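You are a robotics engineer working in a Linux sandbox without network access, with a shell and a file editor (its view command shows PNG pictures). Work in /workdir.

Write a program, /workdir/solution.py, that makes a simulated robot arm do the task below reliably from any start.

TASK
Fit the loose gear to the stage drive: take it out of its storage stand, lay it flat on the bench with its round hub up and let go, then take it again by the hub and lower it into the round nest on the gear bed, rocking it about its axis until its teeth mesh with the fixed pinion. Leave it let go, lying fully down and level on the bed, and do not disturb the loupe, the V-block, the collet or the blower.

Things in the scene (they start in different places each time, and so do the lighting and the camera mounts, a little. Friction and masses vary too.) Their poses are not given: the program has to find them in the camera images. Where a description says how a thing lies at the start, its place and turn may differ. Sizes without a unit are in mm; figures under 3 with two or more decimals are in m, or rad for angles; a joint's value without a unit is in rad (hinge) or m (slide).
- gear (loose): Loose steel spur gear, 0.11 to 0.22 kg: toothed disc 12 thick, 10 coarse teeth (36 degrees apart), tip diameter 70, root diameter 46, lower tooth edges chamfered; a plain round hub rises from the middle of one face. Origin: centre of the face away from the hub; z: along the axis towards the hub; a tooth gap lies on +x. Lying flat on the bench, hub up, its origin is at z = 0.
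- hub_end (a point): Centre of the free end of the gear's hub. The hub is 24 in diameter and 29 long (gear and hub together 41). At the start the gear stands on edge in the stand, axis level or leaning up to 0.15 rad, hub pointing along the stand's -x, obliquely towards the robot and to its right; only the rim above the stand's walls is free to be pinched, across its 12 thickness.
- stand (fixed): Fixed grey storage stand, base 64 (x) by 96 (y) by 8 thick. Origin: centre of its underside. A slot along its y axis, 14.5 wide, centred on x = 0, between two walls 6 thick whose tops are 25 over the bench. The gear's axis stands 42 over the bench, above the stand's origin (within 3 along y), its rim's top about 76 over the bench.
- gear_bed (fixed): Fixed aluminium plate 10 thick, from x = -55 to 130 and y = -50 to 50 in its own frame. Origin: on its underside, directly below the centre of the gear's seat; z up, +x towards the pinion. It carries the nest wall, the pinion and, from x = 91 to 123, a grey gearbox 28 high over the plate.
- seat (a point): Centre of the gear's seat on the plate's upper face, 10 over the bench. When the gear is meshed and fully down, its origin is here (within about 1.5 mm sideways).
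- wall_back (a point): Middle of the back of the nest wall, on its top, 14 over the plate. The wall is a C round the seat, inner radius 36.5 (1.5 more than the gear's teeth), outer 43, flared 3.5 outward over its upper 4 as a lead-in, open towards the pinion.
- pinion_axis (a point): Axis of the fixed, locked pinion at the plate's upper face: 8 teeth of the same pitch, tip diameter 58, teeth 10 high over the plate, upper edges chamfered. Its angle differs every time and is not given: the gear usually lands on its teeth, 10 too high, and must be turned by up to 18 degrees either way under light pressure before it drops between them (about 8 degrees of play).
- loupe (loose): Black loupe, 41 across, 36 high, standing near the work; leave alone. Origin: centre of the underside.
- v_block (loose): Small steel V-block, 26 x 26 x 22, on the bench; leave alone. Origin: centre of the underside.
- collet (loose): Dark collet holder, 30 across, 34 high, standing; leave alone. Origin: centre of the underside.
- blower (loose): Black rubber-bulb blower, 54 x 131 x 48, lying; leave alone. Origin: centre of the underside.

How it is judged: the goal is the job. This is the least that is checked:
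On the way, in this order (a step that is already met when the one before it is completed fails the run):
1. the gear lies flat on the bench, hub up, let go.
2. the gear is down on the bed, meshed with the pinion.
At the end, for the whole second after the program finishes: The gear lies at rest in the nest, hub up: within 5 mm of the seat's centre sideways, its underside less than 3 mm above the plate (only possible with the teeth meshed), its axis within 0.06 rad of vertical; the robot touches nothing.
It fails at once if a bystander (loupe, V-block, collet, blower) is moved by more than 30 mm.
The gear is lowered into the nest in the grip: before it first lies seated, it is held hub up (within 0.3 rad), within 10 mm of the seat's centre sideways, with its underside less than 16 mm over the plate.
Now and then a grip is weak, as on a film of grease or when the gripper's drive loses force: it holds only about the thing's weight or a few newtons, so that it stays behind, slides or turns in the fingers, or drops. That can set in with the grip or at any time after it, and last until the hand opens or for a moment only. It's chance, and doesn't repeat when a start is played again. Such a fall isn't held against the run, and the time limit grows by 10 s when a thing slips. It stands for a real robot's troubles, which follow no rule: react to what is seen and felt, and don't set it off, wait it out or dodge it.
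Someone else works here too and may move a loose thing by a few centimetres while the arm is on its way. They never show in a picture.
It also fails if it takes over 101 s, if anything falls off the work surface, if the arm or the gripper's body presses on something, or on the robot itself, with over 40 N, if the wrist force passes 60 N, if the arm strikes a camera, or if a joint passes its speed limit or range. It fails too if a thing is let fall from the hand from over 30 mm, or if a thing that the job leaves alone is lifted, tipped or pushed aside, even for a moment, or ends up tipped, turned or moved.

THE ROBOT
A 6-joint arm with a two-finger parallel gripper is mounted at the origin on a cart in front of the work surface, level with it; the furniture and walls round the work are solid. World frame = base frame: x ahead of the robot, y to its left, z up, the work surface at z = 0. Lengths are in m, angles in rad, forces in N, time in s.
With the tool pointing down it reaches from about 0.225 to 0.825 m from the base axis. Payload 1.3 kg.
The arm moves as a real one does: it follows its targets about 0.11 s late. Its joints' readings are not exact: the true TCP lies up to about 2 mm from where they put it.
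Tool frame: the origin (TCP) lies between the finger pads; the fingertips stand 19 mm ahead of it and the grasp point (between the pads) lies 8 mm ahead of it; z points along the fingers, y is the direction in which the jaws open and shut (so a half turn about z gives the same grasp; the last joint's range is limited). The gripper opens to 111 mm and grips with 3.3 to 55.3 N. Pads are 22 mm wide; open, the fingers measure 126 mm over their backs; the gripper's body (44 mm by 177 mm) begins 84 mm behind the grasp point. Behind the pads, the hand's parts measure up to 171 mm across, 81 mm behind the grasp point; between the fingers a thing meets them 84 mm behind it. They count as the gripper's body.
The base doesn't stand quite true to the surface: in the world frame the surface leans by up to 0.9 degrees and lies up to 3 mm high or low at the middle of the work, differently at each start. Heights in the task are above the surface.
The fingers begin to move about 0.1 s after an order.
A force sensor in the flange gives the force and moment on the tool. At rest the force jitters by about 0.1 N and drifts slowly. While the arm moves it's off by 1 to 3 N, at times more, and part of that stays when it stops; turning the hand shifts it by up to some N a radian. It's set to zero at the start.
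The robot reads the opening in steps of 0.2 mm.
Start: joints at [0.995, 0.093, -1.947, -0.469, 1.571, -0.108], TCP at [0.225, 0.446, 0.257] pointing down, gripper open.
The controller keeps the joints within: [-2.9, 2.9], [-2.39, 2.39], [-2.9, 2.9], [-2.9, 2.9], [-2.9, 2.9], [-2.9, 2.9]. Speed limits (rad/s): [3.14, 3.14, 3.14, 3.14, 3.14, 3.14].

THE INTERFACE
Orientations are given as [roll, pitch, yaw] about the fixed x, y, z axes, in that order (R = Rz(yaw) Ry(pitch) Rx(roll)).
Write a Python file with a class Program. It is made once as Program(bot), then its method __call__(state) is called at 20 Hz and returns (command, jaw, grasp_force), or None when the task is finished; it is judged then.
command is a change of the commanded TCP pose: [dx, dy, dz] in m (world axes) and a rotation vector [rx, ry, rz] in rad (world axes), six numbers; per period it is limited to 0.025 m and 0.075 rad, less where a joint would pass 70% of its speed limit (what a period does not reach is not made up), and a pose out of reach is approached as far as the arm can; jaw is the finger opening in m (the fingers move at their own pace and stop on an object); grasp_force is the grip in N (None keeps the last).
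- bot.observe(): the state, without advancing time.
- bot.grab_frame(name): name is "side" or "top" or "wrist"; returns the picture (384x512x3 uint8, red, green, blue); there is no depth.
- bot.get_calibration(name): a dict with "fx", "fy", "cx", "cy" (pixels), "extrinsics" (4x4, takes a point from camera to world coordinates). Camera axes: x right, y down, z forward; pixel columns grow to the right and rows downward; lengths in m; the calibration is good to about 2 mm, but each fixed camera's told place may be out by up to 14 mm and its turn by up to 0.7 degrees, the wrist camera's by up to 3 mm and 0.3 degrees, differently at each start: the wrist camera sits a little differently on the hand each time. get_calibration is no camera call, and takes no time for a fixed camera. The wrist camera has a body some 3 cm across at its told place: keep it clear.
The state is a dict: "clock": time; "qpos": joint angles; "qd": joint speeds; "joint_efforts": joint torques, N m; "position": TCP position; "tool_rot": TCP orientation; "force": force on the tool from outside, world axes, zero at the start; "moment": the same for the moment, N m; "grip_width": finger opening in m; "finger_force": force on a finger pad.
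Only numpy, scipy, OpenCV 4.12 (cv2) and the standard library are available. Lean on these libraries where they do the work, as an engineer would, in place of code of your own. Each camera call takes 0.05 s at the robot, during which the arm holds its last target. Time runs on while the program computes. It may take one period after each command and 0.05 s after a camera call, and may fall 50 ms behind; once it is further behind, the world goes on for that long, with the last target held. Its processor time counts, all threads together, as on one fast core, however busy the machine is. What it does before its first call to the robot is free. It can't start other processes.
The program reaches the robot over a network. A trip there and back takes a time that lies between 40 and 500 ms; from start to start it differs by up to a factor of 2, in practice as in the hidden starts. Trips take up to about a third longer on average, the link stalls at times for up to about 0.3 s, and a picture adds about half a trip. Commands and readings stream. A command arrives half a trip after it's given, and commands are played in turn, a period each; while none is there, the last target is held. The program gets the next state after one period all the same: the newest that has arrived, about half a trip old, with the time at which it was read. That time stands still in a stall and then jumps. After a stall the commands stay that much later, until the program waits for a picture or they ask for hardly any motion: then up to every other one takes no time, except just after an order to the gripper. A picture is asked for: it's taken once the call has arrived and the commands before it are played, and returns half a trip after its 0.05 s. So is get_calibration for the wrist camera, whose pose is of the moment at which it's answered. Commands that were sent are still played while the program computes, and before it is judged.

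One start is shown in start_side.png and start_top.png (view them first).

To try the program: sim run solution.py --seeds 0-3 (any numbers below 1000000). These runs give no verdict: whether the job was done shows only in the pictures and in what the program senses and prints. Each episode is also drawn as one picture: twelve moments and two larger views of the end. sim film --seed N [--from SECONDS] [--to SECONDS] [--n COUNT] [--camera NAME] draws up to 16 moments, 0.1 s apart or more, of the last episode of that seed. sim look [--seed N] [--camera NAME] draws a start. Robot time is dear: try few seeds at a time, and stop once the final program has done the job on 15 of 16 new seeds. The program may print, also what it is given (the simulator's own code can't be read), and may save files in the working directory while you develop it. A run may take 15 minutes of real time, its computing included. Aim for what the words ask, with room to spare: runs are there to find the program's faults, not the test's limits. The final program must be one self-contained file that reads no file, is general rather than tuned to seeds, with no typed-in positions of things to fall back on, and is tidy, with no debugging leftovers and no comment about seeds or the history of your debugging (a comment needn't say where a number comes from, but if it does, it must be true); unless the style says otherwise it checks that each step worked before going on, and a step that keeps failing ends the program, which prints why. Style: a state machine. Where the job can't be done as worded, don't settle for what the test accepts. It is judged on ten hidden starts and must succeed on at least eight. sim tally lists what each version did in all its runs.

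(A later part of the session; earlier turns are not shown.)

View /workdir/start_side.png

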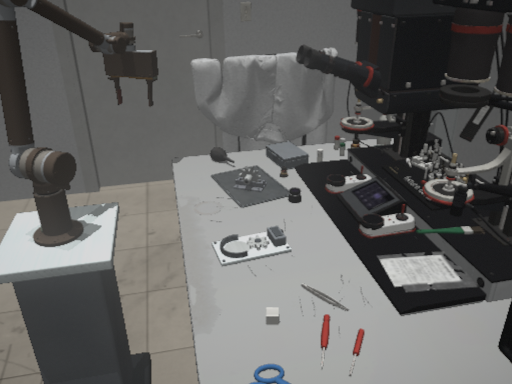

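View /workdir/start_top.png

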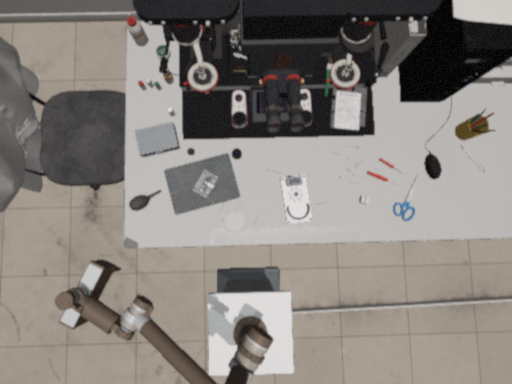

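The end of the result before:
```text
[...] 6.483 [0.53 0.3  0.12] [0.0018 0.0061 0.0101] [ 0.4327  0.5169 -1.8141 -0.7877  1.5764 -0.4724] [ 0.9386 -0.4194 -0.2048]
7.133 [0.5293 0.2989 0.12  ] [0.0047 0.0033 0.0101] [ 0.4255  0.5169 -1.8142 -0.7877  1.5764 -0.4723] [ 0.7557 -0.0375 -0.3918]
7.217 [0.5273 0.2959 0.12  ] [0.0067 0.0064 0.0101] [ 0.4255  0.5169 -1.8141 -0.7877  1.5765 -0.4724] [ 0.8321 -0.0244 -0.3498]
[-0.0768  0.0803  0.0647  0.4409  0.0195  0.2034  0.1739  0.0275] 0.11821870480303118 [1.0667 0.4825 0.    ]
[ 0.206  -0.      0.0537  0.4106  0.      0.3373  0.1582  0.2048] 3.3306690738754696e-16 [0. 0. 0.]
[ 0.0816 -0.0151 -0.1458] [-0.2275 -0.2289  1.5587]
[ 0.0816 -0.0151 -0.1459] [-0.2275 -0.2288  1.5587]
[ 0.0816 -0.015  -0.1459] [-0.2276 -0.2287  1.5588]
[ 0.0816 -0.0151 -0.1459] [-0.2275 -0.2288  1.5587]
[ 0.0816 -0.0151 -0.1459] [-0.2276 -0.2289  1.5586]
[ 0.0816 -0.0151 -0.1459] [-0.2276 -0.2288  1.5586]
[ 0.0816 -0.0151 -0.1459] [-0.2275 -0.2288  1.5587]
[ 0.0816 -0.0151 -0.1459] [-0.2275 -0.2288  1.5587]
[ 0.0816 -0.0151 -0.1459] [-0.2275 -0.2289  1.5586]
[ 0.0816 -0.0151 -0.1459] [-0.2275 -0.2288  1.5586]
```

```bash
cd /workdir; python3 -c "import matplotlib; print(matplotlib.__version__)"; cat > dev/r.py <<'E'
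import cv2,numpy as np,pickle,glob
np.set_printoptions(precision=4,suppress=True,linewidth=170)
log,pics=pickle.load(open(glob.glob('data/p1_*')[0],'rb'))
def rect(im,c,cx,cy,z,half,res,yaw=0):
    n=int(2*half/res);u,v=np.meshgrid(np.arange(n),np.arange(n))
    a=(u-n/2)*res;b=(n/2-v)*res
    P=np.stack([cx+a*np.cos(yaw)-b*np.sin(yaw),cy+a*np.sin(yaw)+b*np.cos(yaw),z+0*a],-1)
    E=c['extrinsics'];q=(P-E[:3,3])@E[:3,:3]
    o=cv2.remap(im[...,::-1].copy(),(q[...,0]/q[...,2]*c['fx']+c['cx']).astype('f4'),(q[...,1]/q[...,2]*c['fy']+c['cy']).astype('f4'),cv2.INTER_CUBIC)
    for k in range(0,n,int(round(.01/res))):
        for j in range(0,n,int(round(.01/res))): cv2.circle(o,(k,j),1,(0,0,255),-1)
    return o
if __name__=='__main__':
  w=[p for p in pics if p[0]=='wrist']
  o=[rect(w[i][1],w[i][2],.50,-.2,z,.1,.00025) for i,z in((7,.01),(8,.01),(7,.02),(8,.02))]
  cv2.imwrite('data/m.png',np.vstack([np.hstack(o[:2]),np.hstack(o[2:])]))
  for i,(st,p,R) in enumerate(log):
    if 19.4<st['clock']<25 or st['clock']>27.5 and i%2: print('%.2f'%st['clock'],(st['position']-p-[.006,.0037,.0118])*1000,st['force'],st['grip_width'])
E
python3 dev/r.py
```

View /workdir/data/m.png

```text
19.45 [ 0.0028  3.4624 -1.084 ] [ 3.2645 -3.3006 -3.3701] 0.1111
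19.50 [-0.0072  7.5684 -2.1864] [ 3.3064 -3.3125 -3.4764] 0.1111
19.55 [ 0.0082 13.0532 -3.7041] [ 3.3322 -3.379  -3.6951] 0.1111
19.62 [-0.0134 19.8539 -5.5725] [ 3.4548 -3.2777 -3.3776] 0.1111
19.67 [ 0.0104 27.7747 -7.7123] [ 3.2349 -3.0643 -3.5824] 0.1111
19.70 [  0.0262  36.5895 -10.1311] [ 3.465  -3.0582 -3.8257] 0.1111
19.75 [  0.2165  45.4153 -12.848 ] [ 2.6466 -2.8625 -3.5942] 0.1111
19.78 [  1.2154  54.515  -15.6935] [ 3.7242 -2.6019 -3.8725] 0.1111
19.83 [  2.2411  62.0023 -18.095 ] [ 3.4198 -2.9568 -4.2318] 0.1111
19.88 [  2.0975  69.1049 -20.2156] [ 2.6102 -3.7649 -3.6086] 0.1111
19.93 [  2.1088  77.3241 -22.7444] [ 4.0459 -3.2125 -3.7299] 0.1111
20.00 [  1.0512  84.1475 -24.2084] [ 3.948  -1.7287 -3.985 ] 0.1111
20.05 [  0.9968  88.8614 -25.2501] [ 3.5274 -3.6929 -4.2369] 0.1111
20.10 [  1.2099  91.808  -25.9574] [ 4.5656 -4.7851 -3.3863] 0.1111
20.14 [  1.2029  96.1444 -26.9495] [ 4.3511 -3.9048 -3.2355] 0.1111
20.19 [  1.1671  97.2321 -27.2254] [ 4.1365 -3.2478 -2.1758] 0.1111
20.27 [  1.2297  91.611  -25.5847] [ 4.4566 -4.4917 -2.343 ] 0.1111
20.31 [  1.1994  92.4883 -25.8057] [ 4.7188 -2.8119 -3.0537] 0.1111
20.36 [  1.1909  90.3007 -25.173 ] [ 3.5881 -4.1386 -2.9069] 0.1111
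20.40 [  1.1823  89.1345 -24.8115] [ 4.4925 -3.5734 -1.6904] 0.1111
20.45 [  1.0653  84.8397 -23.6449] [ 3.8661 -3.3034 -2.032 ] 0.1111
20.50 [  0.9154  79.7855 -22.5155] [ 4.1668 -4.5458 -1.9708] 0.1111
20.55 [  0.5085  74.0032 -21.2827] [ 4.5804 -4.5989 -2.0343] 0.1111
20.61 [  0.4553  65.2964 -18.8715] [ 5.9253 -4.0095 -2.1394] 0.1111
20.66 [  0.4103  56.7369 -16.4585] [ 5.394  -4.8696 -1.9956] 0.1111
20.69 [  0.3088  50.388  -14.7409] [ 6.0524 -4.3615 -1.786 ] 0.1111
20.74 [  0.1082  39.9771 -11.9804] [ 3.9047 -4.884  -2.2657] 0.1111
20.77 [ -0.0823  33.3255 -10.265 ] [ 4.3654 -5.2915 -0.7716] 0.1111
20.82 [-0.482  23.6738 -7.8724] [ 4.6283 -5.0814 -0.7293] 0.1111
20.88 [-1.2342 14.3033 -5.6946] [ 5.745  -5.6516 -0.6859] 0.1111
20.93 [-2.0464  6.5359 -3.8647] [ 4.3242 -5.5633 -1.3716] 0.1111
20.97 [-2.0546  2.019  -2.6411] [ 5.5233 -6.3919 -0.8374] 0.1111
21.02 [-1.8162 -1.1409 -1.5458] [ 4.9488 -5.1334 -0.2593] 0.1111
21.11 [-1.3967 -3.2171 -0.564 ] [ 5.4989 -5.2374 -0.0206] 0.1111
21.16 [-1.0997 -2.7686 -0.4283] [ 5.4106 -4.9709 -0.2983] 0.1111
21.21 [-0.8639 -2.2021 -0.3742] [ 5.2598 -4.9994 -0.0176] 0.1111
21.23 [-0.7117 -1.9224 -0.3266] [ 5.7291 -4.9501 -0.1302] 0.1111
21.28 [-0.4702 -1.4425 -0.2568] [ 5.2535 -4.3832 -0.1138] 0.1111
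21.36 [-0.3649 -1.1483 -0.2121] [ 5.1984 -4.7067 -0.0559] 0.1111
21.41 [-0.3922 -1.1515 -0.1949] [ 4.9612 -4.4693  0.0791] 0.1111
21.44 [-0.4113 -1.1458 -0.1897] [ 5.0928 -4.6933  0.019 ] 0.1111
21.49 [-0.7847 -0.6813  1.819 ] [ 4.9836 -4.7354 -0.2561] 0.1111
22.13 [-1.4488  1.6034  7.2847] [ 5.2964 -4.7962 -0.259 ] 0.1111
22.15 [-3.0889  3.2661 15.4929] [ 5.1015 -4.6658 -0.3898] 0.1111
22.15 [-5.1491  5.3263 25.7938] [ 5.1015 -4.6658 -0.3898] 0.1111
22.15 [-7.4871  7.6643 37.4837] [ 5.1015 -4.6658 -0.3898] 0.1111
22.15 [-9.9639 10.1411 49.8679] [ 5.1015 -4.6658 -0.3898] 0.1111
22.39 [-12.4416  12.5976  62.2664] [ 5.3056 -4.9468 -0.3762] 0.1111
22.45 [-14.7786  14.9522  73.9448] [ 5.346  -4.7826 -0.2826] 0.1111
22.50 [-16.7962  16.9703  84.279 ] [ 5.2804 -4.713  -0.4357] 0.1111
22.50 [-18.4397  18.6138  92.4966] [ 5.2804 -4.713  -0.4357] 0.1111
22.54 [-19.2644  19.5387  98.1429] [ 5.3724 -4.9009 -0.5567] 0.1111
22.59 [-18.4616  19.2606 100.0587] [ 3.9926 -4.7546  1.6315] 0.1111
22.68 [-15.2067  18.2365  89.8387] [ 4.5018 -5.7958  1.102 ] 0.1111
22.72 [-13.581   18.349   83.6172] [ 5.117  -5.4215  0.5925] 0.1111
22.77 [-10.627   18.2872  73.1512] [ 4.9766 -5.4458  1.2532] 0.1111
22.84 [-6.3831 16.2092 55.3455] [ 6.8022 -5.1163 -0.4584] 0.1111
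22.88 [-5.3272 13.8983 47.1654] [ 6.2125 -4.8056 -0.4936] 0.1111
22.93 [-3.4963 10.8204 35.2967] [ 4.9613 -5.5908  0.5518] 0.1111
22.98 [-1.2064  8.6693 22.8616] [ 4.009  -6.2949 -1.3061] 0.1111
23.03 [ 0.377   7.4815 14.1277] [ 4.9891 -6.6021 -0.643 ] 0.1111
23.07 [1.1109 6.9088 9.6845] [ 5.0298 -6.888   0.0106] 0.1111
23.12 [1.8751 6.3402 5.5669] [ 5.3045 -6.4845 -0.8413] 0.1111
23.19 [2.975  5.7524 3.4872] [ 5.0171 -6.7361 -0.3264] 0.1111
23.23 [2.973  5.3436 2.8982] [ 5.3777 -6.3917  0.2038] 0.1111
23.27 [2.5116 4.4379 2.378 ] [ 5.2874 -6.6633 -0.4164] 0.1111
23.32 [2.2515 3.6815 1.9616] [ 5.6238 -6.5826 -0.1743] 0.1111
23.40 [1.5669 2.4335 1.3676] [ 5.6225 -6.8643 -0.0415] 0.1111
23.42 [1.4373 2.1809 1.2652] [ 5.5692 -6.6789 -0.1117] 0.1111
24.06 [ 0.0434 -0.2696 -0.0148] [ 5.6283 -7.1175 -0.381 ] 0.1111
24.06 [ 0.0434 -0.2696 -0.0148] [ 5.6283 -7.1175 -0.381 ] 0.1111
24.06 [ 0.0434 -0.2696 -0.0148] [ 5.6283 -7.1175 -0.381 ] 0.1111
24.06 [ 0.0434 -0.2696 -0.0148] [ 5.6283 -7.1175 -0.381 ] 0.1111
24.06 [ 0.0434 -0.2696 -0.0148] [ 5.6283 -7.1175 -0.381 ] 0.1111
24.30 [ 0.0313 -0.31   -0.0057] [ 5.7901 -7.1874 -0.3016] 0.1111
24.38 [ 0.0292 -0.2916 -0.0154] [ 5.6256 -7.2353 -0.4158] 0.1111
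24.43 [ 0.0295 -0.3134 -0.013 ] [ 5.7722 -7.1129 -0.1901] 0.1111
24.48 [ 0.0331 -0.3118 -0.0024] [ 5.5696 -7.0837 -0.285 ] 0.1111
24.50 [ 0.022  -0.3004 -0.0165] [ 5.6973 -7.2261 -0.3314] 0.1111
24.58 [-0.0599 -0.2803 -0.0453] [ 5.9497 -7.0161  0.1635] 0.1111
24.63 [-0.3046 -0.1054 -0.304 ] [ 5.6159 -6.6628 -0.4635] 0.1111
24.68 [-0.3753 -0.0984 -0.3104] [ 5.2225 -6.4516 -0.0266] 0.1111
24.74 [-0.3237 -0.0924 -0.2665] [ 5.0386 -7.0759 -0.0747] 0.1111
24.79 [-0.3754 -0.0846 -0.3469] [ 5.1577 -6.7706 -0.1732] 0.1111
24.79 [-0.3754 -0.0846 -0.3469] [ 5.1577 -6.7706 -0.1732] 0.1111
24.82 [-0.3666 -0.0969 -0.3265] [ 5.2995 -6.6095 -0.47  ] 0.1111
24.87 [-0.3077 -0.0334 -0.2961] [ 5.5369 -6.5308 -0.3423] 0.1111
24.98 [-0.1915  0.1661 -0.2814] [ 5.5649 -6.6378 -0.085 ] 0.1111
27.59 [-1.3972 -0.0956 -2.2493] [-0.9775  0.6902 -0.0497] 0.1111
27.68 [-1.0161 -0.0271 -2.0618] [-1.1636  0.4682 -0.6004] 0.1111
27.78 [-0.7116  0.0346 -1.9089] [-1.1564  0.4138 -0.3172] 0.1111
27.85 [-0.6178  0.0753 -1.8735] [-1.4166  0.2527 -0.3686] 0.1111
27.95 [-0.3945  0.0908 -1.2982] [-1.0812 -0.1097 -0.1158] 0.1111
28.88 [ 0.198  -0.0252 -0.0174] [-1.0434  0.3585 -0.6164] 0.1111
28.96 [ 0.2102 -0.0416 -0.0107] [-0.8909  0.4432 -0.517 ] 0.1111
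29.08 [ 0.1881 -0.0463 -0.0147] [-1.0542  0.3064 -0.3429] 0.1111
29.17 [ 0.1915 -0.0376 -0.0197] [-0.9581  0.0614 -0.5067] 0.103424
29.22 [ 0.1876 -0.0329 -0.0247] [-0.8374  0.1343 -0.7807] 0.096354
29.38 [ 0.1711 -0.0337 -0.0432] [-0.9045  0.0745 -0.6121] 0.070296
29.48 [ 0.1927 -0.0361 -0.0212] [-0.853   0.2528 -0.3871] 0.054338000000000004
29.57 [ 0.1978 -0.0329 -0.0168] [-1.0256  0.081  -0.5088] 0.041006
29.64 [ 0.1882 -0.0332 -0.0156] [-0.871   0.3052 -0.64  ] 0.029492
29.76 [ 0.1815 -0.045  -0.0243] [-0.9115  0.4194 -0.415 ] 0.024442000000000002
29.87 [ 0.192  -0.0305 -0.0192] [-0.9977  0.2789 -0.4938] 0.024038
29.99 [ 0.1909 -0.0448 -0.0205] [-0.9417  0.4693 -0.5986] 0.024038
30.09 [ 0.1766 -0.0537 -0.0162] [-0.8507  0.2178 -0.5592] 0.024038
30.15 [ 0.1806 -0.0282 -0.0277] [-1.0472  0.132  -0.4187] 0.024038
Traceback (most recent call last):
  File "<string>", line 1, in <module>
    import matplotlib; print(matplotlib.__version__)
    ^^^^^^^^^^^^^^^^^
ModuleNotFoundError: No module named 'matplotlib'
```

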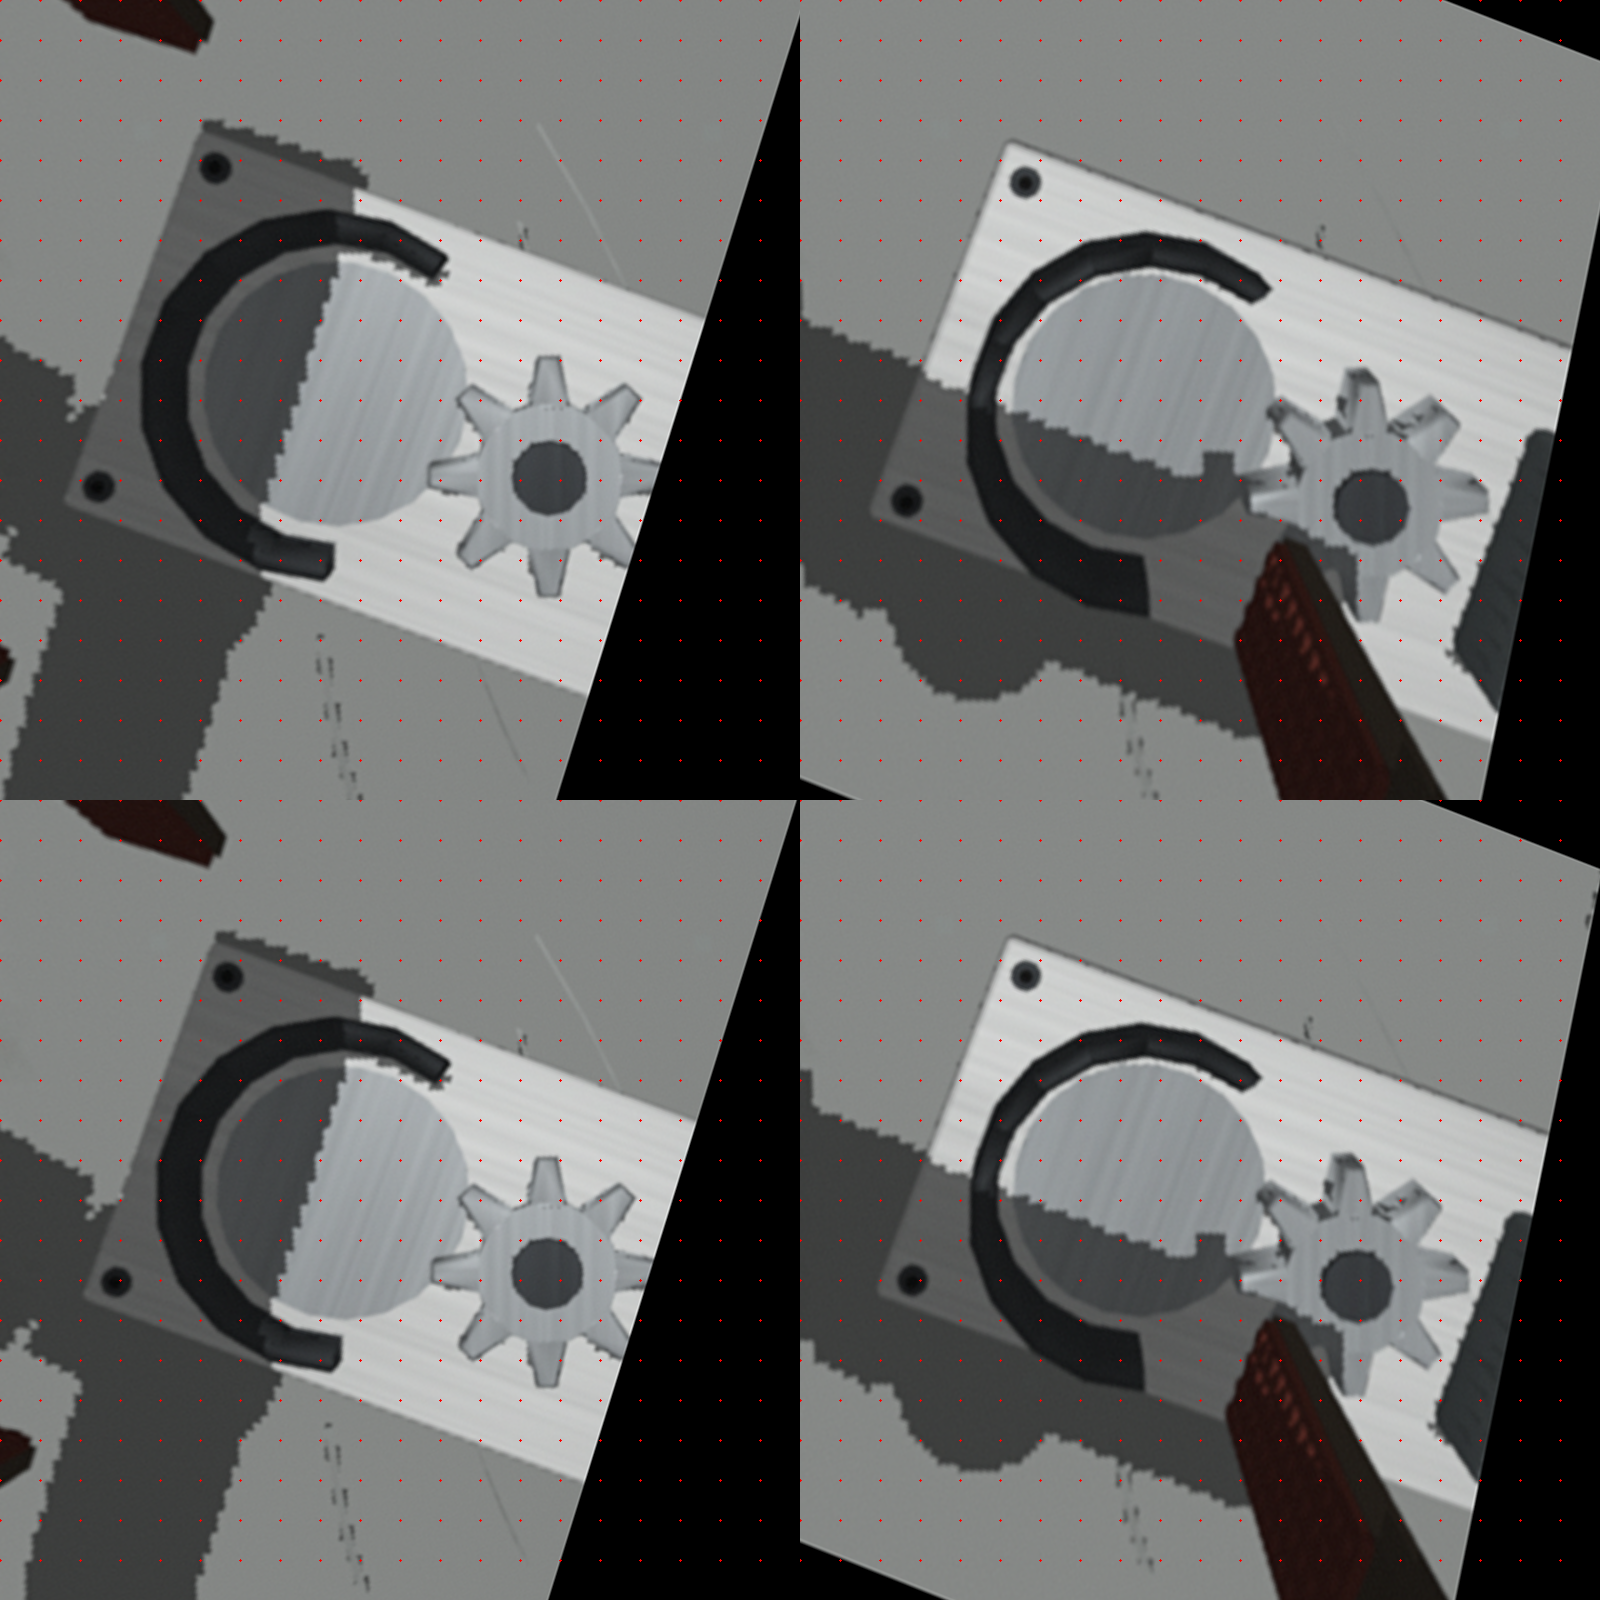

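```bash
cd /workdir; cat > dev/vis.py <<'E'
import numpy as np, cv2
from scipy.spatial.transform import Rotation as Rot
MM=1e-3
UP=np.array([0.,0.,1.])

def pose(R=None,p=(0,0,0)):
    T=np.eye(4)
    if R is not None: T[:3,:3]=R
    T[:3,3]=p
    return T
def rot(axis,a): return Rot.from_euler(axis,a).as_matrix()
def apply(T,P): return P@T[:3,:3].T+T[:3,3]

def polyline(corners,closed=False,step=2.5):
    corners=np.asarray(corners,float)
    if closed: corners=np.vstack([corners,corners[:1]])
    out=[]
    for a,b in zip(corners[:-1],corners[1:]):
        L=np.linalg.norm(b-a);n=max(1,round(L/step))
        u=(np.arange(n)[:,None]+.5)/n
        out.append(np.hstack([a+u*(b-a),np.tile((b-a)/L,(n,1))]))
    return np.vstack(out)
def arc(x,y,z,r,a0=0,a1=2*np.pi,step=2.5):
    n=max(8,round(r*(a1-a0)/step));a=a0+(np.arange(n)+.5)/n*(a1-a0)
    return np.c_[x+r*np.cos(a),y+r*np.sin(a),z+0*a,-np.sin(a),np.cos(a),0*a]
def rectangle(x0,x1,y0,y1,z,step=4):
    return polyline([(x0,y0,z),(x1,y0,z),(x1,y1,z),(x0,y1,z)],True,step)
def toothed(n,root,tip,wr,wt,z,phase=0):
    one=np.array([(np.sqrt(root**2-wr**2),-wr,z),(tip,-wt,z),(tip,wt,z),(np.sqrt(root**2-wr**2),wr,z)])
    return np.vstack([one@rot('z',phase+2*np.pi*k/n).T for k in range(n)])
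def in_box(P,x0,x1,y0,y1,z0,z1):
    x,y,z=np.moveaxis(P,-1,0)
    return (x>x0)&(x<x1)&(y>y0)&(y<y1)&(z>z0)&(z<z1)

class View:
    def __init__(s,im,c):
        s.im=im;s.T=np.array(c['extrinsics']);s.f=np.array([c['fx'],c['fy']]);s.c=np.array([c['cx'],c['cy']])
    def project(s,P):
        q=(P-s.T[:3,3])@s.T[:3,:3]
        return q[...,:2]/q[...,2:]*s.f+s.c
E
cat > dev/r2.py <<'E'
import sys;sys.path.insert(0,'dev')
from r import *
w=[p for p in pics if p[0]=='wrist']
o=[rect(w[i][1],w[i][2],.60,.295,z,.07,.0002,1.02) for z in (.008,.025) for i in (0,1,2)]
cv2.imwrite('data/m.png',(np.vstack([np.hstack(o[:3]),np.hstack(o[3:])])*1.2).clip(0,255))
E
python3 dev/r2.py
```

View /workdir/data/m.png

```text
[ WARN:0@0.228] global loadsave.cpp:1063 imwrite_ Unsupported depth image for selected encoder is fallbacked to CV_8U.
```

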